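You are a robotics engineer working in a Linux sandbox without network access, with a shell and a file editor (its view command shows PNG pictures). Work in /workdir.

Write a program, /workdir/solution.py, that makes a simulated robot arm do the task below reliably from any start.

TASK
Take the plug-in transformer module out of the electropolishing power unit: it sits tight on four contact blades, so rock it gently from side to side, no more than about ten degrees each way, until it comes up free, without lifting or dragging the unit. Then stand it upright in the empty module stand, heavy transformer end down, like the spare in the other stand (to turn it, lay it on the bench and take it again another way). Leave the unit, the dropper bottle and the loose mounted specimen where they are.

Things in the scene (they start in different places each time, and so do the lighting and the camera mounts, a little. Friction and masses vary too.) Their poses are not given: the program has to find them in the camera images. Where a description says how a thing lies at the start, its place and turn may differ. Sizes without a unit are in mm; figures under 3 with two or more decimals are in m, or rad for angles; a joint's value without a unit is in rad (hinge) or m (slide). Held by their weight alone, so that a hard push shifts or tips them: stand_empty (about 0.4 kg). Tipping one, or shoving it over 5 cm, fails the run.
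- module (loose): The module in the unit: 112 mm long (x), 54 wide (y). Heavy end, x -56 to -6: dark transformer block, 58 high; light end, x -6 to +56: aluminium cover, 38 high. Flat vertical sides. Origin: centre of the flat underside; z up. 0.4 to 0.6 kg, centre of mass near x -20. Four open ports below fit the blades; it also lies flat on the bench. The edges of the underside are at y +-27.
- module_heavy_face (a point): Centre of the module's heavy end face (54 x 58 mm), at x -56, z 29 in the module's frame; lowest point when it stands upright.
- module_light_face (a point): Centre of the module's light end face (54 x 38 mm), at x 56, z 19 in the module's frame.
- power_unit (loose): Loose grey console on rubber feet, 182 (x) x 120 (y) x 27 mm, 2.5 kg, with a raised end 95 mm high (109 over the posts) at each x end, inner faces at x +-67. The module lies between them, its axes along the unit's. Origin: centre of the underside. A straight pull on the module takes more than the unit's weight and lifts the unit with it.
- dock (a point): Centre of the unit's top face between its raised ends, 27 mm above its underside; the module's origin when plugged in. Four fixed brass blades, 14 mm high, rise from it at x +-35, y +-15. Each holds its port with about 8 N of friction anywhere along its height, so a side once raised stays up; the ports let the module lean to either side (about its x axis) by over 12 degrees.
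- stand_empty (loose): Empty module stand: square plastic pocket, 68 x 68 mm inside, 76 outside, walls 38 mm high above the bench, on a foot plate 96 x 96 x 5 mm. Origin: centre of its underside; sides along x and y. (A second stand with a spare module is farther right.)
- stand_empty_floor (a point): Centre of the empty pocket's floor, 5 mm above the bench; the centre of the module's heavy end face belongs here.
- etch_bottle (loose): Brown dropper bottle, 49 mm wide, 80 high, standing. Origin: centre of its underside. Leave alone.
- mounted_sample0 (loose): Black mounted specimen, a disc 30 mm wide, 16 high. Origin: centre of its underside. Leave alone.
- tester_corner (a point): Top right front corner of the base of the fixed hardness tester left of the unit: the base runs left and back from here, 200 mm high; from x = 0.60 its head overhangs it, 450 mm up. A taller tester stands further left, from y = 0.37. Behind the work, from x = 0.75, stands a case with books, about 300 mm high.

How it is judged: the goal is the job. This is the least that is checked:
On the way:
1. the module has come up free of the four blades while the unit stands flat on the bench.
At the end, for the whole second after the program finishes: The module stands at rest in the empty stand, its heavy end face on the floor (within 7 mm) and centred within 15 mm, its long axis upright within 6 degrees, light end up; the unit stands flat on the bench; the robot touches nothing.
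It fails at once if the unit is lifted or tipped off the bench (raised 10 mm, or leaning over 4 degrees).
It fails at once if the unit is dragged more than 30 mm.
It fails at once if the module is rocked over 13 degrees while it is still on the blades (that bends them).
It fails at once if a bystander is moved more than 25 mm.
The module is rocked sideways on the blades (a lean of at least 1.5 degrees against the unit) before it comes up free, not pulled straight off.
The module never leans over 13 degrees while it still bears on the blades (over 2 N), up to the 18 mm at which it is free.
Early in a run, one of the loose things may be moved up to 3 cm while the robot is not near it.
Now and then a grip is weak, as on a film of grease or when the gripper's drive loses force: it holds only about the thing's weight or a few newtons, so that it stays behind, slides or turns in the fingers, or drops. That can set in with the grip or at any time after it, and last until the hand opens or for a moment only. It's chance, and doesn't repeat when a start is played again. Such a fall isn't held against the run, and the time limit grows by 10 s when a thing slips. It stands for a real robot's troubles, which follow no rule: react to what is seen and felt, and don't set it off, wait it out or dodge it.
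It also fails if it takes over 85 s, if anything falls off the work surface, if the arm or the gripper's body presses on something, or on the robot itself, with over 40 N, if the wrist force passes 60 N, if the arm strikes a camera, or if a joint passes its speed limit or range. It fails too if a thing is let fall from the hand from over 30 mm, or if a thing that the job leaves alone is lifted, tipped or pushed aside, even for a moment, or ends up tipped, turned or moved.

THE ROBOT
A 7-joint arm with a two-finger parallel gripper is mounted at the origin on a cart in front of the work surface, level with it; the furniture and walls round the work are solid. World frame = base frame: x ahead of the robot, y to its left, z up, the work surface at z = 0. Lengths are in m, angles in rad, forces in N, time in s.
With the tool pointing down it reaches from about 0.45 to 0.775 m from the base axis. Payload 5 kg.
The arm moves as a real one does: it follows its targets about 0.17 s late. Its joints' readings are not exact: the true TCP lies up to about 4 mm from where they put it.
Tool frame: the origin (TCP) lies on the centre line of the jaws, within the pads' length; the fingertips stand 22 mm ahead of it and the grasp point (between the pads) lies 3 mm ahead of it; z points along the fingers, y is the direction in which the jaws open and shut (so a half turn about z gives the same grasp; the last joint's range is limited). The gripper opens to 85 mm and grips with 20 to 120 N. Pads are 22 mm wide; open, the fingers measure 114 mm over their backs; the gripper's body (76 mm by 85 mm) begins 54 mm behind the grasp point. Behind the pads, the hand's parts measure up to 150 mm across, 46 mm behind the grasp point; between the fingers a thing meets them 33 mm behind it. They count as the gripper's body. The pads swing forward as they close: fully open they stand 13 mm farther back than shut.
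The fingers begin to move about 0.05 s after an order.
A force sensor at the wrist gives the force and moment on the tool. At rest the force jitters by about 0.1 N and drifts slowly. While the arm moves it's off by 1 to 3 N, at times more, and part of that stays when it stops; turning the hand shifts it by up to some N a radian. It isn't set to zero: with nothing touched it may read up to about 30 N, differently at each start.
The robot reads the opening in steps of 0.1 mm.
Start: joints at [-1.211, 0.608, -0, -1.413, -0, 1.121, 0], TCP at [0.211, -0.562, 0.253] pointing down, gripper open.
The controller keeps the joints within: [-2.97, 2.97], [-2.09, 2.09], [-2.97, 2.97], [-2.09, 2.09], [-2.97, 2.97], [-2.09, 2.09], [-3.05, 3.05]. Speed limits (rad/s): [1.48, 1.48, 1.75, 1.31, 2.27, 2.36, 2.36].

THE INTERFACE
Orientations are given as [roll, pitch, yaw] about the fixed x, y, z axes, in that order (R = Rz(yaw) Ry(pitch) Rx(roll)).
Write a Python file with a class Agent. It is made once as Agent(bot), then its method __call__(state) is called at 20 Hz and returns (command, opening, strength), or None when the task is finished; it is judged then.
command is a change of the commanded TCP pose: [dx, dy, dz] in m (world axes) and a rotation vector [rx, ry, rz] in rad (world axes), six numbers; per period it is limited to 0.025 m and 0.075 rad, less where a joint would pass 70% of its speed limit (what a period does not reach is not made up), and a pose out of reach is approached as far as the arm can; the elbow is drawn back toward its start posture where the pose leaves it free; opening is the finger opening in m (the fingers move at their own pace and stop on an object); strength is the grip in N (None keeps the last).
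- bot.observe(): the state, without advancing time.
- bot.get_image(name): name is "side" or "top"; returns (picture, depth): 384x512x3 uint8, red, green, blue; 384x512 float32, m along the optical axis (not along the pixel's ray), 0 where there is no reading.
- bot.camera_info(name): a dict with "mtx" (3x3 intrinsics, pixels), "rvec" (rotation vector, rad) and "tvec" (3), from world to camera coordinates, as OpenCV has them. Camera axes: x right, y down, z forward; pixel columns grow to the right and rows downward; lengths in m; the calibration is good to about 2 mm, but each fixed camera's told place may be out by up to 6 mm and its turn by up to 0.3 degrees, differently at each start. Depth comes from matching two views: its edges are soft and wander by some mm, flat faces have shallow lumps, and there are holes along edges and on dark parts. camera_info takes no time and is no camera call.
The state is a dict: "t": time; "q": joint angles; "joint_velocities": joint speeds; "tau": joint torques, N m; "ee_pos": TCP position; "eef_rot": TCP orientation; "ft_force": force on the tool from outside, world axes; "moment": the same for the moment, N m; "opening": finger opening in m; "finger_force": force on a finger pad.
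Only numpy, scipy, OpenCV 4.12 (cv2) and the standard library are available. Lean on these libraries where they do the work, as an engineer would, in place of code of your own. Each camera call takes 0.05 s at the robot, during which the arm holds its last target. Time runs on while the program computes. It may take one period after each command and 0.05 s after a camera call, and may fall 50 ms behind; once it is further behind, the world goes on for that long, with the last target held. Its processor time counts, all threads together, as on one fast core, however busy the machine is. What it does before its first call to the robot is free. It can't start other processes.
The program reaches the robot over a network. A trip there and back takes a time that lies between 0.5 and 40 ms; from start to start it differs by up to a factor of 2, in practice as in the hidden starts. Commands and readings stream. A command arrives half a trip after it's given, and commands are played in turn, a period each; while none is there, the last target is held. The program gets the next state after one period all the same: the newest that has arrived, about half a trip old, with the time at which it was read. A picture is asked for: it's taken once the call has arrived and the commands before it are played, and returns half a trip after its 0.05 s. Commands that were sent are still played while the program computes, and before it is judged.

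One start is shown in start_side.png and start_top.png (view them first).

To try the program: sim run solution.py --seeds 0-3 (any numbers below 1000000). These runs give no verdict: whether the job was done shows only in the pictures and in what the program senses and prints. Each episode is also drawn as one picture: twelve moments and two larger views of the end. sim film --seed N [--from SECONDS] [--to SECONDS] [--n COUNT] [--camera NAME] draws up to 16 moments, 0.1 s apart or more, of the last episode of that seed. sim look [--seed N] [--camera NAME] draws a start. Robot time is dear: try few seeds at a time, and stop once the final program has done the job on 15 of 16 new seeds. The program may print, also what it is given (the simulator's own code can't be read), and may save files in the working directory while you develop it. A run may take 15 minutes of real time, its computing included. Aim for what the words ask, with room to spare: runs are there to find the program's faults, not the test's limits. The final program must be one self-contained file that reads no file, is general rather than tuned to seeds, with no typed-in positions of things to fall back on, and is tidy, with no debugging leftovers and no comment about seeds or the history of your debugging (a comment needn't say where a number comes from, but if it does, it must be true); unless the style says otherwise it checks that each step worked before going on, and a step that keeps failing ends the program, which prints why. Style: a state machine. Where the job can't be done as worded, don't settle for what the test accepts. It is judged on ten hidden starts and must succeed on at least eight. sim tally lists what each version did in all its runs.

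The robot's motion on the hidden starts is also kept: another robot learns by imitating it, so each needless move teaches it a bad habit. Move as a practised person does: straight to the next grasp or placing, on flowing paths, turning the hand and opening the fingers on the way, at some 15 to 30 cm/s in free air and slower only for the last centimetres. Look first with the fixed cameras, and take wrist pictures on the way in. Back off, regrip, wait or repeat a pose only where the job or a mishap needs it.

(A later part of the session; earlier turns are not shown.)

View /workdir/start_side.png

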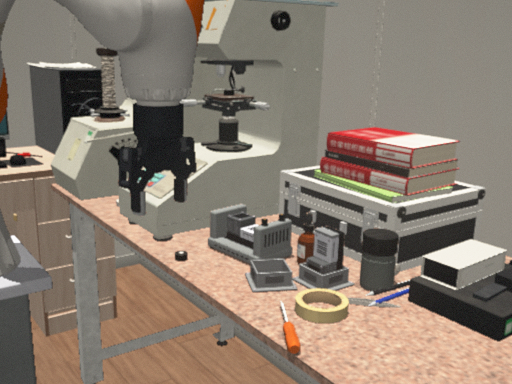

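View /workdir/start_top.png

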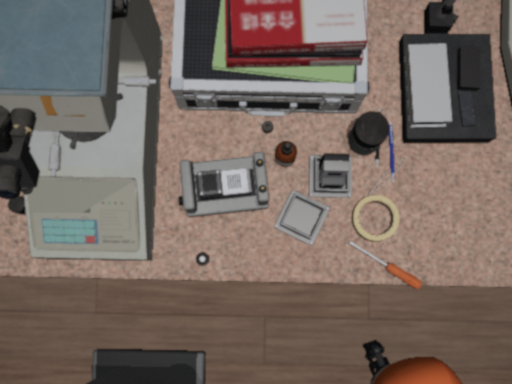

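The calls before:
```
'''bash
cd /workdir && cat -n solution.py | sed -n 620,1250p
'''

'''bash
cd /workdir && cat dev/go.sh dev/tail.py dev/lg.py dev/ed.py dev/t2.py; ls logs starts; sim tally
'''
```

```text
   620	        costs = np.full((len(grasps), len(modules)), np.inf)
   621	        for cost, grasp in zip(costs, grasps):
   622	            hands = modules @ grasp.hand
   623	            if hands[0, 2, 2] < 0.45 or abs(hands[0, 2, 1]) > 0.4:
   624	                continue
   625	            seats, seat_cost = self.seats(stand, grasp)
   626	            if np.isfinite(seat_cost).any():
   627	                cost[:] = 1.3 * self.stance(hands, apply(modules, np.array([[-0.03, 0, 0.03]])))
   628	                ok = np.isfinite(cost)
   629	                if ok.any():
   630	                    poses = as_poses(hands[ok])
   631	                    cost[ok] += (self.travel(poses[:, None], seats) + seat_cost).min(1) + self.travel(poses, poses)
   632	        return costs
   633	
   634	    def turn_path(self, q, pose, stand, grasp, lift=0.025):
   635	        """Path from the pose, first straight up by 'lift', to just above the best seat that can be reached."""
   636	        seats, cost = self.seats(stand, grasp)
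   637	        cost = cost + self.travel(pose, seats)
   638	        for k in np.argsort(cost)[:np.isfinite(cost).sum()]:
   639	            path = arch(self.site, raised(pose, lift), raised(seats[k], HOVER), grasp)
   640	            if path is not None and end_joints(q, np.r_[[pose], path[::2], seats[k:k + 1]]) is not None:
   641	                return np.r_[line(pose, path[0]), path]
   642	        return None
   643	
   644	    def lay_path(self, pose, spot, grasp):
   645	        """Path from the pose to just above where the hand lays the module on the spot."""
   646	        start = raised(pose * (1, 1, 1, 0, 0, 1), 0.015)
   647	        path = arch(self.site, start, raised(as_pose(spot @ grasp.hand), ABOVE_SPOT), grasp)
   648	        return None if path is None else np.r_[line(pose, start), path]
   649	
   650	    @staticmethod
   651	    def swing_path(a, b):
   652	        """The open jaws' way from the block to the cover."""
   653	        return BSpline([0, 0, 0, 1, 1, 1], [a, raised((a + b) / 2, 0.03), b], 2)(np.linspace(0, 1, 16))
   654	
   655	    def spot_cost(self, spots):
   656	        """The module wants room round it, and the bench under it: under its heavy end above all."""
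   657	        outline = cells(apply(spots, lattice((-56, -20, 18, 56), (-27, 0, 27), [19]) * MM))
   658	        room, brink = np.sqrt(self.site.distances[outline + (0,)].min(1)), self.site.brink[outline]
   659	        return (0.7 * self.crowding(room - 2 * MM) + 0.7 * self.crowding(brink[:, :9].min(1))
   660	                + np.clip(1 - brink.min(1) / 0.03, 0, 1))
   661	
   662	    def works(self, plan, q, pose, start, stand):
   663	        """Whether the arm, now at q and the pose, can carry the module from the pose 'start' through the plan."""
   664	        lay = self.lay_path(start, plan.spot, plan.carry)
   665	        if lay is None:
   666	            return False
   667	        laid, taken = as_pose(plan.spot @ plan.carry.hand), as_pose(plan.spot @ plan.turn.hand)
   668	        swing = self.swing_path(laid, taken)
   669	        q = end_joints(q, np.r_[line(pose, start), lay[12::3], swing])
   670	        return (q is not None and self.site.clearance(as_frame(swing)).min() > 2 * MM
   671	                and self.turn_path(q, taken, stand, plan.turn) is not None)
   672	
   673	    def plan(self, q, pose, module, stand, carries, lift):
   674	        """Where to lay the module and how to take it again; 'lift' is how far it rises before it can move."""
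   675	        rest = RESTS[np.argmax(RESTS[:4, 2, :3] @ module[2, :3])]
   676	        places = lattice(MAP_X[::2], MAP_Y[::2], [0])
   677	        roomy = (self.site.distances[cells(places) + (0,)] > 0.033 ** 2) & (self.site.brink[cells(places)] > 0.028)
   678	        places = places[roomy & (np.linalg.norm(places, axis=1) < 0.8)]
   679	        yaws = frame(rpy=lattice([0], [0], np.radians(np.arange(0, 360, 12)))) @ rest
   680	        spots = shifted(np.tile(yaws, (len(places), 1, 1)), np.repeat(places, len(yaws), 0))
   681	        base = self.spot_cost(spots)
   682	        spots, base = spots[np.isfinite(base)], base[np.isfinite(base)]
   683	        hands = spots @ carries[0].hand
   684	        midway = shifted(spots @ frame((0.025, 0, 0)) @ carries[0].hand, UP * 0.005)
   685	        base += np.max([self.stance(h) for h in (hands, midway, shifted(hands, UP * 0.06), shifted(hands, UP * 0.12))], 0)
   686	        keep = np.argsort(base)[:min(1500, np.isfinite(base).sum())]
   687	        spots, base, options = spots[keep], base[keep], []
   688	        for carry in carries if len(keep) else []:
   689	            start = raised(as_pose(module @ carry.hand), lift)
   690	            turns = [grasp for grasp in TURN_GRASPS if grasp.hand[:3, 1] @ carry.hand[:3, 1] > 0.9]
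   691	            costs = (self.travel(pose, start) + self.travel(start, as_poses(spots @ carry.hand)) + base
   692	                     + self.turns(spots, stand, turns))
   693	            for cost, turn in zip(costs, turns):
   694	                for _ in range(4):
   695	                    best = spots[cost.argmin()]
   696	                    options.append((cost.min(), start, Plan(carry, best, turn)))
   697	                    cost[(np.linalg.norm(spots[:, :3, 3] - best[:3, 3], axis=1) < 0.03)
   698	                         & (spots[:, :3, 0] @ best[:3, 0] > 0.95)] = np.inf
   699	        for cost, start, plan in sorted(options, key=lambda option: option[0]):
   700	            if np.isfinite(cost) and self.works(plan, q, pose, start, stand):
   701	                return plan
   702	        raise Failure("no free place on the bench from which to stand the module up")
   703	
   704	    def cost_of(self, plan, stand):
   705	        spot = plan.spot[None]
   706	        return (self.spot_cost(spot) + self.stance(spot @ plan.carry.hand) + self.turns(spot, stand, [plan.turn])).item()
   707	
   708	    def still_good(self, plan, cost, q, pose, stand):
   709	        return self.cost_of(plan, stand) < cost + 0.8 and self.works(plan, q, pose, pose, stand)
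   710	
   711	
   712	# ------------------------------------------------------------------ motion
   713	
   714	class Arm:
   715	    """The commanded hand pose and jaws. Methods that move are generators, which yield once a period."""
   716	
   717	    def __init__(self):
   718	        self.state = self.pose = self.sent = None
   719	        self.opening, self.strength = WIDE, GENTLE
   720	        self.bias = np.zeros(3)
   721	        self.readings = deque(maxlen=3)
   722	
   723	    def read(self, state):
   724	        self.state = state
   725	        self.readings.append(np.r_[state["ft_force"], state["moment"]])
   726	        if self.pose is None:
   727	            self.resync()
   728	
   729	    def hand(self):
   730	        """The measured hand frame."""
   731	        return frame(self.state["ee_pos"] + self.bias, self.state["eef_rot"]) @ frame((0, 0, TCP_BACK), (np.pi, 0, 0))
   732	
   733	    def resync(self):
   734	        self.pose = as_pose(self.hand())
   735	        self.sent = self.pose.copy()
   736	
   737	    def set_bias(self, bias):
   738	        change = np.r_[bias - self.bias, 0, 0, 0]
   739	        self.bias, self.pose, self.sent = bias, self.pose + change, self.sent + change
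   740	
   741	    def command(self):
   742	        step = self.pose - self.sent
   743	        step /= max(1, np.linalg.norm(step[:3]) / 0.016, np.linalg.norm(step[3:]) / 0.072)
   744	        old, new = (as_frame(pose) @ frame((0, 0, TCP_BACK)) for pose in (self.sent, self.sent + step))
   745	        self.sent = self.sent + step
   746	        turn = Rotation.from_matrix(new[:3, :3] @ old[:3, :3].T).as_rotvec()
   747	        return np.r_[new[:3, 3] - old[:3, 3], turn], self.opening, self.strength
   748	
   749	    @property
   750	    def q(self):
   751	        return self.state["q"]
   752	
   753	    @property
   754	    def force(self):
   755	        return self.readings[-1][:3]
   756	
   757	    @property
   758	    def wrench(self):
   759	        return np.mean(self.readings, axis=0)
   760	
   761	    def schedule(self, path, speeds):
   762	        """The path as one pose a period, within the speed limits and eased at both ends."""
   763	        along = np.r_[0, np.cumsum(np.linalg.norm(np.diff(path[:, :3], axis=0), axis=1))]
   764	        limit = np.broadcast_to(speeds, len(path)).astype(float)
   765	        limit[[0, -1]] = np.minimum(limit[[0, -1]], 0.08)
   766	        limit = np.sqrt((limit ** 2 + 2 * ACCELERATION * np.abs(along[:, None] - along)).min(1))
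   767	        joint_steps = np.abs(np.diff(rollout(self.q, np.r_[path[:1], path[:1], path])[2:], axis=0))
   768	        times = np.maximum(durations(path, (limit[1:] + limit[:-1]) / 2), (joint_steps / (0.58 * JOINT_SPEEDS)).max(1))
   769	        times = np.r_[0, np.cumsum(times + 1e-6)]
   770	        ticks = np.arange(-PERIOD, times[-1] + 3 * PERIOD, PERIOD)
   771	        poses = np.stack([np.interp(ticks, times, column) for column in path.T], 1)
   772	        return convolve1d(poses, np.array([1, 2, 3, 2, 1]) / 9, axis=0, mode="nearest")
   773	
   774	    def follow(self, path, speeds=SPEED, until=lambda: None):
   775	        """Run along the path. Returns what 'until' gave to stop it, or None at the path's end."""
   776	        for self.pose in self.schedule(path, speeds):
   777	            yield
   778	            if reason := until():
   779	                return reason
   780	        return None
   781	
   782	    def move(self, goal, speed=SPEED, until=lambda: None):
   783	        return (yield from self.follow(line(self.pose, goal), speed, until))
   784	
   785	    def descend(self, goal, stations, until):
   786	        """Go down onto the goal through (height, speed) stations, giving way to pushes from the side."""
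   787	        stations = [station for station in stations if goal[2] + station[0] < self.pose[2] - MM] or stations[-1:]
   788	        poses = [self.pose] + [raised(goal, height) for height, _ in stations]
   789	        speeds = [stations[0][1]] + [speed for _, speed in stations]
   790	        path, speeds = (np.concatenate([line(a, b, 7) for a, b in itertools.pairwise(values)]) for values in (poses, speeds))
   791	        free, give = self.wrench[:2], np.zeros(6)
   792	        for pose in self.schedule(path, speeds):
   793	            self.pose = pose + give
   794	            yield
   795	            if reason := until():
   796	                return reason
   797	            push = self.force[:2] - free
   798	            if np.linalg.norm(push) > 3.5:
   799	                give[:2] += np.clip(push * 0.05 * MM, -0.5 * MM, 0.5 * MM)
   800	        return None
   801	
   802	    def wait(self, seconds):
   803	        for _ in range(round(seconds / PERIOD)):
   804	            yield
   805	
   806	    def settle(self):
   807	        """In free air: let the arm catch up, and make up any motion that the controller cut short."""
   808	        goal = self.pose
   809	        for tick in range(12):
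   810	            distance, angle = gap(self.hand(), as_frame(goal))
   811	            if distance < 0.7 * MM and angle < 0.006:
   812	                return
   813	            if tick > 6 and np.abs(self.state["joint_velocities"]).max() < 0.015:
   814	                break
   815	            yield
   816	        self.resync()
   817	        yield from self.move(goal, 0.1)
   818	        yield from self.wait(0.25)
   819	
   820	    def halt(self):
   821	        """Take back the motion that the arm has not yet made."""
   822	        measured = as_pose(self.hand())
   823	        measured[5] += 2 * np.pi * np.rint((self.pose[5] - measured[5]) / (2 * np.pi))
   824	        self.pose = measured
   825	
   826	    def ease_off(self, level):
   827	        """After a touch from below: stop, and rise until the force is near 'level'. Returns the greatest wrench."""
   828	        self.pose = np.r_[self.pose[:2], self.hand()[2, 3], self.pose[3:]]
   829	        wrenches = []
   830	        for tick in range(16):
   831	            yield
   832	            wrenches.append(self.readings[-1])
   833	            if tick >= 2:
   834	                if self.force[2] < level + 14:
   835	                    break
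   836	                self.pose = raised(self.pose, 0.15 * MM)
   837	        return max(wrenches, key=lambda wrench: wrench[2])
   838	
   839	    def grip_is_weak(self):
   840	        return self.state["finger_force"] < 0.5 * self.strength
   841	
   842	    def close(self, width):
   843	        """Grip a thing of the given width, anew if the grip feels weak. Returns whether it is held."""
   844	        for _ in range(3):
   845	            self.opening, self.strength = 0.0, FIRM
   846	            openings = deque(maxlen=3)
   847	            for tick in range(30):
   848	                yield
   849	                openings.append(self.state["opening"])
   850	                if tick > 3 and np.ptp(openings) < 0.35 * MM:
   851	                    break
   852	            if abs(self.state["opening"] - width) > 0.005:
   853	                return False
   854	            if not self.grip_is_weak():
   855	                return True
   856	            yield from self.open(OPEN, width)
   857	        return False
   858	
   859	    def open(self, width, clear_of):
   860	        """Open the jaws, and wait until they are clear of a thing of the given width."""
   861	        self.opening = width
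   862	        for _ in range(25):
   863	            yield
   864	            if self.state["opening"] > min(clear_of + 0.008, width - 0.002):
   865	                return
   866	        raise Failure("the jaws do not open")
   867	
   868	
   869	# ------------------------------------------------------------------ the job
   870	
   871	ROCK_ANGLE, ROCK_TICKS = np.radians(7), 40
   872	ROCK_PULL, SLACK_PULL = 14.0, 8.5  # N, with the module's weight; the unit weighs about 25 N
   873	TOUCH = 3.5  # N
   874	MAX_TRIES = 6
   875	
   876	
   877	class Agent:
   878	    """The state machine. Each state is a generator that yields once a period and returns the next state."""
   879	
   880	    def __init__(self, bot):
   881	        self.bot, self.arm = bot, Arm()
   882	        self.top, self.side = (Camera(bot.camera_info(name)) for name in ("top", "side"))
   883	        self.states = {"SURVEY": self.survey, "REACH": self.reach, "GRIP": self.grip, "ROCK": self.rock,
   884	                       "CARRY": self.carry, "LAY": self.lay, "REGRIP": self.regrip, "TURN": self.turn,
   885	                       "ALIGN": self.align, "INSERT": self.insert, "RELEASE": self.release,
   886	                       "SEARCH": self.search, "FETCH": self.fetch}
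   887	        self.tries = Counter()
   888	        self.name, self.activity = "SURVEY", self.survey()
   889	        self.site = self.planner = self.plan = self.plan_cost = self.lookout = None
< truncated lines 271-387 >
..., cv2.CC_STAT_AREA])[:min(count - 1, 2)]:
  1007	            blob = points[labels == label]
  1008	            for rest in RESTS:
  1009	                poses = yaws @ rest
  1010	                offset = blob.mean(0) - apply(poses, MODULE_CENTRE)[:, 0]
  1011	                offset[:, 2] = max(np.percentile(blob[:, 2], 90) - apply(rest, MODULE_OUTLINE)[:, 2].max(), 0)
  1012	                poses = shifted(poses, offset)
  1013	                guesses += list(poses[np.argsort(-depth_score(views, poses))[:3]])
  1014	        twists = np.diag([0.006] * 3 + [0.14] * 3)
  1015	        poses = np.array([polish(views, guess, twists, 2) for guess in guesses])
  1016	        poses = np.array([polish(views, pose, twists, 3) for pose in poses[np.argsort(-depth_score(views, poses))[:4]]])
  1017	        scores = depth_score(views, poses)
  1018	        if scores.max() < 0.3:
  1019	            return None
  1020	        pose = poses[scores.argmax()]
  1021	        rest = RESTS[np.argmax(RESTS[:, 2, :3] @ pose[2, :3])]
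  1022	        if rest[2, :3] @ pose[2, :3] > np.cos(0.14) and pose[2, 3] - rest[2, 3] < 0.008:
  1023	            turn = pose[:3, :3] @ rest[:3, :3].T
  1024	            pose = frame(pose[:3, 3] * (1, 1, 0), (0, 0, np.arctan2(turn[1, 0], turn[0, 0]))) @ rest
  1025	        else:
  1026	            pose = fit_edges(views, MODULE, pose, np.diag([MM] * 3 + [0.02] * 3), (2.0, 1.0, 0.5), 1, 0.001).pose
  1027	        return fit_edges(views, MODULE, pose, PLANAR, (1.5, 0.5), stiffness=0.001).pose
  1028	
  1029	    def stands_in_stand(self, module):
  1030	        x, y, z = apply(np.linalg.inv(self.stand) @ module, HEAVY_FACE)[0]
  1031	        return module[2, 0] > np.cos(0.15) and np.hypot(x, y) < 0.015 and z < FLOOR + 0.012
  1032	
  1033	    def inspect_grasp(self, views):
  1034	        """The hand in the module's frame as the pictures show it, and whether the module has slid or turned."""
  1035	        hand = shifted(views[-1].hand, self.arm.bias)
  1036	        held = np.linalg.inv(self.grasp.hand)
  1037	        expected, jaws = hand @ held, hand[:3, 1]
  1038	        pitch = np.r_[np.cross(jaws, expected[:3, 3] - hand[:3, 3]), jaws]
  1039	        slides = np.c_[np.array([np.cross(jaws, UP), UP, jaws]), np.zeros((3, 3))]
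  1040	        swings = hand @ frame(rpy=lattice([0], np.arange(-1.5, 1.51, 0.15), [0])) @ held
  1041	        poses = np.concatenate([shifted(swings, -UP * drop) for drop in (0, 0.012, 0.024)])
  1042	        best = polish(views, poses[depth_score(views, poses).argmax()], np.r_[slides[:2] * 0.005, [pitch * 0.07]], 2)
  1043	        firm = fit_edges(views, MODULE, expected, slides * MM, (2.0, 0.7), span=3, stiffness=0.002)
  1044	        loose = fit_edges(views, MODULE, best, np.r_[slides * MM, [pitch * 0.012]], (2.4, 0.8), span=3, stiffness=0.001)
  1045	        gain = loose.contrast - firm.contrast + np.diff(depth_score(views, np.array([firm.pose, loose.pose])))[0] / 2
  1046	        differs = gap(loose.pose, expected)[1] > 0.08 or abs(loose.pose[2, 3] - firm.pose[2, 3]) > 0.004
  1047	        slipped = loose.shown > 0.3 and differs and gain > 0.12
  1048	        module = loose.pose if slipped else firm.pose if firm.shown > 0.3 and firm.contrast > 1.3 else expected
  1049	        return np.linalg.inv(module) @ hand, slipped
  1050	
  1051	    def grip_anew(self, why):
  1052	        """Let go of the module in the unit, and put the open jaws back in their place on it."""
  1053	        arm = self.arm
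  1054	        arm.halt()
  1055	        yield from arm.open(0.072, self.grasp.width)
  1056	        yield from arm.move(as_pose(self.module @ self.grasp.hand), 0.08)
  1057	        yield from arm.settle()
  1058	        return self.mishap(why, "GRIP")
  1059	
  1060	    # -- states
  1061	
  1062	    def survey(self):
  1063	        """Find the unit and the empty stand, map the bench, and plan the whole job."""
  1064	        top, side = self.look()
  1065	        heights = top.height_map()
  1066	        (unit, unit_error), (stand, stand_error) = UNIT_FINDER.find(heights), STAND_FINDER.find(heights)
  1067	        if unit_error > 0.25 or stand_error > 0.45:
  1068	            yield
  1069	            return self.mishap("the unit or the empty stand is not to be seen", "SURVEY")
  1070	        self.unit = fit_edges([top], LOADED_UNIT, unit, PLANAR).pose
  1071	        self.stand = fit_edges([top], STAND, stand, PLANAR, (3.0, 1.2, 0.5)).pose
  1072	        self.module, self.lookout = self.unit @ DOCK, self.arm.pose
  1073	        self.register_side_camera(side)
  1074	        self.site = Site(top, side)
  1075	        self.site.take_top(top, self.module, self.things())
  1076	        self.rebuild_site()
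  1077	        self.planner = Planner(self.site, (self.top, self.side))
  1078	        self.make_plan(self.module, CARRY_GRASPS[:2], 0.018)
  1079	        return "REACH"
  1080	
  1081	    def reach(self):
  1082	        """Bring the open jaws round the module, checking on the way that the unit has stayed put."""
  1083	        checks = [(0.13, "side"), (0.27, "top")]
  1084	
  1085	        def unit_moved():
  1086	            if not checks or np.linalg.norm(self.arm.pose[:3] - path[-1, :3]) > checks[-1][0]:
  1087	                return False
  1088	            view = self.picture(checks.pop()[1])
  1089	            if view.camera is self.top:
  1090	                self.passing_view = view
  1091	            offset = self.unit_side_offset if view.camera is self.side else 0
  1092	            before, self.unit = self.unit, shifted(track([view], LOADED_UNIT, shifted(self.unit, offset)), -offset)
  1093	            self.module = self.unit @ np.linalg.inv(before) @ self.module
  1094	            distance, angle = gap(self.module @ self.grasp.hand, as_frame(path[-1]))
  1095	            if distance > 0.01 and self.passing_view is view:
  1096	                self.site.take_top(view, self.module, self.things())
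  1097	            return distance > 0.003 or angle > 0.03
  1098	
  1099	        self.arm.opening = WIDE
  1100	        path, speeds = self.approach_path(0.065)
  1101	        while (yield from self.arm.follow(path, speeds, unit_moved)):
  1102	            path, speeds = self.approach_path(0.065)
  1103	        self.arm.opening = 0.078
  1104	        yield from self.arm.settle()
  1105	        return "GRIP"
  1106	
  1107	    def grip(self):
  1108	        """Close gently; when one pad touches, move the hand over so that the unit is not pushed."""
  1109	        arm, width = self.arm, self.grasp.width
  1110	        self.tare, arm.strength = arm.wrench, GENTLE
  1111	        hand = as_frame(arm.pose)
  1112	        across, offset = hand[:3, 1], 0.0
  1113	        while arm.state["opening"] > width + 1.0 * MM and arm.opening > width - 0.01:
  1114	            push = (arm.force - self.tare[:3]) @ across
  1115	            if abs(push) > 2.0:
  1116	                arm.opening = arm.state["opening"] + 0.5 * MM
  1117	                offset = np.sign(push) * ((arm.state["opening"] - width) / 2 + 0.3 * MM)
  1118	                yield from arm.move(arm.pose + np.r_[across * offset, 0, 0, 0], 0.06)
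  1119	                yield from arm.wait(0.1)
  1120	                break
  1121	            arm.opening -= 1.3 * MM
  1122	            yield
  1123	        if not (yield from arm.close(width)):
  1124	            return self.mishap("the jaws did not close on the module", "SEARCH")
  1125	        if self.tries["GRIP"] == 1:
  1126	            self.unseen_slide = self.module[:3, 0], arm.bias
  1127	            self.learn_bias((across, arm.bias @ across - offset, 1.2 * MM))
  1128	        return "ROCK"
  1129	
  1130	    def rock(self):
  1131	        """Rock under a steady pull, well below the unit's weight: each swing draws up the blades of one side."""
  1132	        arm = self.arm
  1133	        start = arm.pose * (1, 1, 1, 0, 0, 1)
  1134	        across, pivot = as_frame(start)[:3, 1], self.grasp.hand[2, 3] - 0.006
  1135	        already = max(self.module[2, 3] - (self.unit @ DOCK)[2, 3], 0)
  1136	        drift, lean, taut_at = np.zeros(3), 0.0, 0.0
  1137	        for tick in range(1, 8 * ROCK_TICKS):
  1138	            force = arm.force - self.tare[:3]
  1139	            risen = arm.hand()[2, 3] - start[2]
  1140	            if -force[2] > SLACK_PULL:
  1141	                taut_at = risen
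  1142	            if risen - taut_at > 0.005 or risen > 0.03 or arm.grip_is_weak():
  1143	                break
  1144	            last, lean = lean, ROCK_ANGLE * np.sin(2 * np.pi * tick / ROCK_TICKS)
  1145	            lever = 0.024 if tick <= ROCK_TICKS / 4 and already < 0.003 else 0.013
  1146	            drift += np.clip((force + UP * ROCK_PULL) * 0.025 * MM, -0.6 * MM, 0.6 * MM)
  1147	            drift[2] += lever * abs(lean - last) * (-force[2] < ROCK_PULL + 4)
  1148	            arm.pose = start + np.r_[drift - across * pivot * np.sin(lean), lean, 0, 0]
  1149	            yield
  1150	        else:
  1151	            raise Failure("the module does not come off its blades")
  1152	        if risen - taut_at > 0.005 and already + risen > 0.015 and not arm.grip_is_weak():
  1153	            return "CARRY"
  1154	        self.module = shifted(self.module, UP * min(taut_at, max(0.012 - already, 0)))
  1155	        return (yield from self.grip_anew("the grip slipped on the module"))
  1156	
  1157	    def carry(self):
  1158	        """Carry the module to just above the planned spot, planning anew if the bench has changed."""
  1159	        arm = self.arm
  1160	        views, held = self.look(), self.held_module()
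  1161	        if self.passing_view is not None:
  1162	            self.stand = track([self.passing_view], STAND, self.stand)
  1163	            self.site.take_top(self.passing_view, self.module, self.things())
  1164	            self.passing_view = None
  1165	        self.update_site(views, held)
  1166	        path = self.planner.lay_path(arm.pose, self.plan.spot, self.grasp)
  1167	        if path is None or not self.planner.still_good(self.plan, self.plan_cost, arm.q, arm.pose, self.stand):
  1168	            self.make_plan(held, [self.grasp], 0)
  1169	            path = self.planner.lay_path(arm.pose, self.plan.spot, self.grasp)
  1170	        self.weight = np.clip(self.tare[2] - arm.wrench[2], 3.9, 5.9)
  1171	        origin, from_unit = arm.pose, gap(held, self.unit @ DOCK)[0] < 0.04
  1172	
  1173	        def event():
  1174	            if from_unit and np.linalg.norm(arm.hand()[:3, 3] - origin[:3]) < 0.012:
  1175	                if arm.grip_is_weak():
  1176	                    return "weak"
  1177	                if self.tare[2] - arm.force[2] > ROCK_PULL:
  1178	                    return "caught"
  1179	            return self.dropped()
  1180	
  1181	        speeds = np.r_[np.linspace(0.03, 0.12, 12), np.full(len(path) - 12, SPEED)]
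  1182	        outcome = yield from arm.follow(path, speeds, event)
  1183	        if outcome is None:
  1184	            return "LAY"
  1185	        if outcome == "dropped":
  1186	            return self.lost()
  1187	        self.module = shifted(self.unit @ DOCK, UP * 0.012)
  1188	        if outcome == "weak":
  1189	            return (yield from self.grip_anew("the grip has gone weak"))
  1190	        arm.halt()
  1191	        return self.mishap("the module still holds on its blades", "ROCK")
  1192	
  1193	    def lay(self):
  1194	        """Put the module down by touch, and swing the open jaws round to its cover."""
  1195	        arm, spot = self.arm, self.plan.spot
  1196	        yield
  1197	        seen, slipped = self.inspect_grasp([self.picture("side")])
  1198	        if slipped:
  1199	            self.grasp, doubt = self.grasp._replace(hand=seen), 0.005
  1200	        else:
  1201	            sag = (spot @ (seen - self.grasp.hand))[2, 3]
  1202	            doubt = max(sag, 0)
  1203	        goal = as_pose(spot @ self.grasp.hand)
  1204	        stations = [(doubt + 0.016, 0.08), (doubt + 0.008, 0.02), (doubt + 0.0035, CREEP), (-0.012, CREEP)]
  1205	        airborne = arm.wrench[2]
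  1206	        outcome = yield from arm.descend(goal, stations, lambda: arm.force[2] - airborne > TOUCH or self.dropped())
  1207	        if outcome == "dropped":
  1208	            return self.lost()
  1209	        yield from arm.ease_off(airborne)
  1210	        self.module = shifted(spot, (self.held_module() - spot)[:3, 3] * (1, 1, 0))
  1211	        yield from arm.open(OPEN, self.grasp.width)
  1212	        self.grasp = self.plan.turn
  1213	        if outcome is None:
  1214	            return self.mishap("the module did not meet the bench", "SEARCH")
  1215	        yield from arm.follow(self.planner.swing_path(arm.pose, as_pose(self.module @ self.grasp.hand)), 0.15)
  1216	        return "REGRIP"
  1217	
  1218	    def regrip(self):
  1219	        """With the open jaws round the cover: see that the module lies as expected, and take it."""
  1220	        arm = self.arm
  1221	        yield from arm.settle()
  1222	        views = self.look()
  1223	        found = self.module_near(views, self.module, PLANAR * [[10], [10], [6]], (2, 1, 1))
  1224	        if found is None:
  1225	            return self.mishap("the module does not lie where it should", "SEARCH")
  1226	        fit = fit_edges(views[:1], MODULE, found, PLANAR, (1.6, 0.5), span=7)
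  1227	        if fit.shown > 0.4 and fit.contrast > 1.6:
  1228	            along, across = self.module[:3, 0], self.module[:3, 1]
  1229	            offset = fit.pose[:3, 3] - self.module[:3, 3]
  1230	            if self.unseen_slide is not None and abs(offset @ across) < 0.012 and gap(fit.pose, self.module)[1] < 0.06:
  1231	                # The jaws centred the module, so an offset across it is the camera's; one along it also
  1232	                # holds the slide that the camera's error gave the first grasp.
  1233	                first, first_bias = self.unseen_slide
  1234	                self.learn_bias((across, (offset + arm.bias) @ across, 1.2 * MM),
  1235	                                (along - first, (offset + arm.bias) @ along - first_bias @ first, 2.5 * MM))
  1236	            self.module = fit.pose
  1237	        self.unseen_slide = None
  1238	        hand = self.module @ self.grasp.hand
  1239	        distance, angle = gap(hand, as_frame(arm.pose))
  1240	        if distance > 0.006 or angle > 0.08:
  1241	            yield from arm.move(as_pose(hand), 0.08)
  1242	            yield from arm.settle()
  1243	        self.tare, arm.opening, arm.strength = arm.wrench, 0.0, GENTLE
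  1244	        yield
  1245	        self.update_site(views, self.module)
  1246	        yield
  1247	        if not (yield from arm.close(self.grasp.width)):
  1248	            return self.mishap("the jaws did not close on the module", "SEARCH")
  1249	        held = np.linalg.inv(as_frame(arm.pose)) @ self.module
  1250	        planned = np.linalg.inv(self.grasp.hand)
```

```text
cd /workdir; cat solution.py dev/tail.py | sed "s/^INJECT=\[\]/INJECT=[$2]/" > dev/logged.py; sim run dev/logged.py --seeds $1 > dev/last.log 2>&1
python3 - <<'X'
import re,os
t=open('/workdir/dev/last.log').read()
for blk in re.split(r'(?m)^(?=seed \d+: )',t):
    m=re.match(r'seed (\d+): .*?id (\d+)',blk,re.S)
    if m and os.path.exists(f'/workdir/logs/{m[2]}.pkl'): os.rename(f'/workdir/logs/{m[2]}.pkl',f'/workdir/logs/s{m[1]}.pkl')
t=re.sub(r'\(forces smoothed.*?\)','',t);t=re.sub(r'\n    (?=\d+\.\d [A-Z]+>)',' | ',t);print(re.sub(r'    id \d+\n|  printed:\n','',t))
X


import pickle as _pk, time as _tm
_Base = Agent
INJECT=[]
class Agent(_Base):
    def __init__(s, bot):
        super().__init__(bot); s.f=None; s.last=None; s.slow=[]
    def w(s,*a): _pk.dump(a,s.f); s.f.flush()
    def picture(s,name):
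        b=s.bot.observe()['q']; im=s.bot.get_image(name); st=s.bot.observe(); st=dict(st,q=.35*b+.65*st['q'])
        s.w('pic',name,s.name,st,im,s.arm.pose.copy(),s.arm.bias.copy(),s.module,s.stand,s.unit,s.grasp and tuple(s.grasp),getattr(s,name).centre,getattr(s,name).depth_scale)
        return View(getattr(s,name),*im,st['q'])
    def inspect_grasp(s,v):
        m,sl=super().inspect_grasp(v);h=s.arm.hand();a=h@np.linalg.inv(m);x=h@np.linalg.inv(s.grasp.hand)
        print('0.0 IN>HAND',((a-x)[:3,3]*1e3).round(1),round(np.degrees(gap(a,x)[1]),1),'SLIPPED' if sl else '');return m,sl
    def module_anywhere(s,v):
        m=super().module_anywhere(v)
        if m is not None: print('0.0 FOU>ND',(m[:3,3]*1e3).round(),Rotation.from_matrix(m[:3,:3]).as_euler('xyz',degrees=True).round(),depth_score(v,m[None]).round(2))
        return m
    def learn_bias(s,*r):
        super().learn_bias(*r); print('0.0 BI>AS',(s.arm.bias[:2]*1e3).round(1))
    def make_plan(s,*a):
        super().make_plan(*a); print('  plan',s.plan.spot[:2,3].round(3),round(np.degrees(np.arctan2(s.plan.spot[1,0],s.plan.spot[0,0]))),'a',round(np.degrees(np.arcsin(s.plan.turn.hand[0,2]))),'cost',round(s.plan_cost,1))
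    def enter(s,name):
        x=''
        if s.name=='ALIGN' and name=='INSERT': x=' shift %s'%((s.seat[:3]+[0,0,HOVER]-s.arm.pose[:3])*1e3).round(1)+' rot %s'%np.degrees(s.seat[3:]-s.arm.pose[3:]).round(1)
        if s.name=='INSERT': x=' dz %.1f F %s'%((s.arm.hand()[2,3]-s.seat[2])*1e3,(s.arm.force-s.tare[:3]).round(1))
        if s.name=='LAY': x=' w %.1f'%s.weight
        for n in('unit','stand'):
            T=getattr(s,n);o=getattr(s,'o'+n,None)
            if o is not None and gap(T,o)[0]>.002: x+=' %s MOVED %s %.1fdeg'%(n,((T-o)[:2,3]*1e3).round(1),np.degrees(gap(T,o)[1]))
            setattr(s,'o'+n,T)
        print('%.1f %s>%s%s'%(s.arm.state['t'],s.name,name,x)); super().enter(name)
    def __call__(s,st):
        if s.f is None:
            k=int(abs(st['ft_force'][0])*1e5); print('id',k); s.f=open('/workdir/logs/%d.pkl'%k,'wb'); s.w('info',s.bot.camera_info('top'),s.bot.camera_info('side'))
        t=_tm.process_time(); r=super().__call__(st); t=_tm.process_time()-t
        if INJECT and r is not None:
            if not hasattr(s,'inj'): s.inj=list(INJECT[int(abs(st['ft_force'][0])*1e5)%len(INJECT)]); s.n=0; print('INJECT',s.inj)
            if s.name==s.inj[0] or s.n>=s.inj[1]: s.n+=1
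            if s.inj[1]<s.n<=s.inj[1]+s.inj[2]: r=(r[0],s.inj[3],r[2])
        s.w('st',s.name,st,s.arm.pose.copy(),s.arm.bias.copy(),s.arm.opening,s.arm.strength,t)
        return r
import sys,pickle,time;sys.path.insert(0,'.');sys.path.insert(0,'dev')
from solution import *
np.set_printoptions(suppress=True,linewidth=220,precision=2)
def load(seed):
    f=open(f'logs/s{seed}.pkl','rb');R=[]
    while 1:
        try:R.append(pickle.load(f))
        except Exception:return R
def views(R):
    out=[]
    for r in R:
        if r[0]=='pic':
            _,name,state,st,im,pose,bias,module,stand,unit,grasp,centre,scale=r
            c=Camera(R[0][1 if name=='top' else 2]);c.centre=centre;c.depth_scale=scale;v=View(c,*im,st['q']);v.picture=im[0]
            v.name,v.state,v.st,v.pose,v.bias,v.module,v.stand,v.unit,v.grasp=name,state,st,pose,bias,module,stand,unit,grasp and Grasp(*grasp);out.append(v)
    return out
def draw(view,items,c,k=5,r=45):
    uv=view.camera.project(c)[0];u0,v0=(uv-r).astype(int)
    im=cv2.warpAffine(view.picture[...,::-1],np.array([[k,0,-u0*k],[0,k,-v0*k]],float),(2*r*k,2*r*k),flags=cv2.INTER_CUBIC)
    im=(255*(im/255.)**.7).astype('u1')
    for sh,T,col in items:
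      P=sh.edges.reshape(-1,3);P=P[~sh.hides(P,apply(np.linalg.inv(T),view.camera.centre)[0])]
      for p in view.camera.project(apply(T,P))[0]: cv2.circle(im,tuple(np.rint((p-(u0,v0))*k).astype(int)),1,col,-1)
    return im
if __name__=='__main__':
    R=load(sys.argv[1]);a,b=map(float,sys.argv[2:4]);n=int(sys.argv[4]) if len(sys.argv)>4 else 1;S=[r for r in R if r[0]=='st'];F0=S[0][2]['ft_force'];M0=S[0][2]['moment']
    for _,name,st,pose,bias,op,sg,cpu in S[::n]:
        if a<=st['t']<=b:
            h=frame(st['ee_pos']+bias,st['eef_rot'])@frame((0,0,TCP_BACK),(np.pi,0,0));p=as_pose(h)
            print('%.2f %-6s'%(st['t'],name),(pose[:3]*1e3).round(1),np.degrees(pose[3:]).round(1),((p-pose)[:3]*1e3).round(1),'F',(st['ft_force']-F0).round(1),st['moment']-M0,'%.0f %.1f %.0f/%.0f cpu%.0f'%(op*1e3,st['opening']*1e3,st['finger_force'],sg,cpu*1e3))
class Ed:
    def __init__(s,f='solution.py'):s.f=f;s.s=open(f).read()
    def between(s,a,b,new):
        i=s.s.index(a);j=s.s.index(b,i);s.s=s.s[:i]+new+s.s[j:]
    def rep(s,a,b):
        assert a in s.s,a
        s.s=s.s.replace(a,b)
    def save(s):open(s.f,'w').write(s.s)
import sys,time,pickle,glob;sys.path.insert(0,'.')
from solution import *
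np.set_printoptions(suppress=True,linewidth=200,precision=3)
class Bot:
    def __init__(s,d):s.d=d
    def camera_info(s,n):return s.d[n+'_i']
    def get_image(s,n):return s.d[n][0]
    def observe(s):return s.d['st']
def drawplan(A):
    S=A.site;h=(S.distances<=0).sum(2);im=cv2.applyColorMap((h*14).astype('u1'),cv2.COLORMAP_TURBO);im[S.brink==0]//=3
    k=3;im=cv2.resize(im,None,fx=k,fy=k,interpolation=0)
    px=lambda p:tuple(np.rint(((p[:2]-MAP_ORIGIN)/CELL+.5)*k).astype(int)[::-1])
    P=A.plan
    if P is None:print();return im[::-1,::-1][70:440,170:570]
    for p in apply(P.spot,MODULE_OUTLINE):cv2.circle(im,px(p),2,(255,255,255),-1)
    start=raised(as_pose(A.module@P.carry.hand),.018);lp=A.planner.lay_path(start,P.spot,P.carry);taken=as_pose(P.spot@P.turn.hand)
    q=rollout(A.arm.q,np.r_[line(A.arm.pose,start),lp,A.planner.swing_path(as_pose(P.spot@P.carry.hand),taken)])[-1]
    tp=A.planner.turn_path(q,taken,A.stand,P.turn);q2=rollout(q,tp)[-1];cl=[]
    for H,c in((P.spot@P.turn.hand,(0,255,255)),(as_frame(raised(tp[-1],-HOVER)),(255,0,255))):
        for p,r in list(zip(spheres(H[None],posture(H[None])[0])[0],RADII))[:-3]:cv2.circle(im,px(p),int(r/CELL*k),c,1)
        cl.append(S.clearance(H[None])[0])
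    print('   a',np.degrees(np.arccos(P.turn.hand[2,2])).round(),'cost',round(A.plan_cost,1),'clear',(np.array(cl)*1e3).round(),'z',lp[:,2].max().round(2),tp[:,2].max().round(2),'yaws',np.degrees([lp[0,5],lp[-1,5],tp[-1,5]]).round(),q.round(1),q2.round(1))
    return im[::-1,::-1][70:440,170:570]
if __name__=='__main__':
  o=[]
  for f in sorted(glob.glob(sys.argv[1] if len(sys.argv)>1 else 'starts/*.pkl')):
    d=pickle.load(open(f,'rb'));A=Agent(Bot(d));t=time.time();A(d['st']);print(f,round(time.time()-t,2),A.name,end='')
    o.append(drawplan(A))
  o+=[o[0]*0]*(-len(o)%6)
  cv2.imwrite('pics/a.png',np.vstack([np.hstack(o[i:i+6]) for i in range(0,len(o),6)]))
logs:
s1.pkl
s10.pkl
s11.pkl
s12.pkl
s13.pkl
s14.pkl
s15.pkl
s16.pkl
s17.pkl
s18.pkl
s19.pkl
s2.pkl
s20.pkl
s21.pkl
s22.pkl
s23.pkl
s24.pkl
s25.pkl
s26.pkl
s27.pkl
s3.pkl
s4.pkl
s5.pkl
s6.pkl
s7.pkl
s8.pkl
s9.pkl

starts:
s00.pkl
s01.pkl
s02.pkl
s03.pkl
s04.pkl
s05.pkl
s06.pkl
s07.pkl
s08.pkl
s09.pkl
s10.pkl
s11.pkl
s12.pkl
s13.pkl
s14.pkl
s15.pkl
s16.pkl
s17.pkl
s18.pkl
s19.pkl
s20.pkl
s21.pkl
s22.pkl
s23.pkl
version 1, dev/cap.py: 6 runs, on seeds 0-5; peak wrist force 0 N, highest fall 0 mm, largest shift of a thing to be left alone 0 mm
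version 2, dev/e1.py: 1 runs, on seeds 1; peak wrist force 14 N, highest fall 0 mm, largest shift of a thing to be left alone 0 mm
version 3, dev/e1.py: 1 runs, on seeds 1; peak wrist force 26 N, highest fall 0 mm, largest shift of a thing to be left alone 0 mm
version 4, dev/cap.py: 18 runs, on seeds 6-23; peak wrist force 0 N, highest fall 0 mm, largest shift of a thing to be left alone 0 mm
version 5, dev/logged.py: 1 runs, on seeds 1; peak wrist force 42 N, highest fall 0 mm, largest shift of a thing to be left alone 0 mm
version 6, dev/logged.py: 6 runs, on seeds 2-7; peak wrist force 61 N, highest fall 0 mm, largest shift of a thing to be left alone 0 mm
version 7, dev/logged.py: 8 runs, on seeds 8-15; peak wrist force 32 N, highest fall 0 mm, largest shift of a thing to be left alone 0 mm
version 8, dev/logged.py: 8 runs, on seeds 16-23; peak wrist force 60 N, highest fall 97 mm, largest shift of a thing to be left alone 40 mm
version 9, dev/logged.py: 4 runs, on seeds 16-17,19,23; peak wrist force 22 N, highest fall 558 mm, largest shift of a thing to be left alone 0 mm
version 10, dev/logged.py: 4 runs, on seeds 24-27; peak wrist force 26 N, highest fall 36 mm, largest shift of a thing to be left alone 0 mm
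The program as it stands hasn't run.
```

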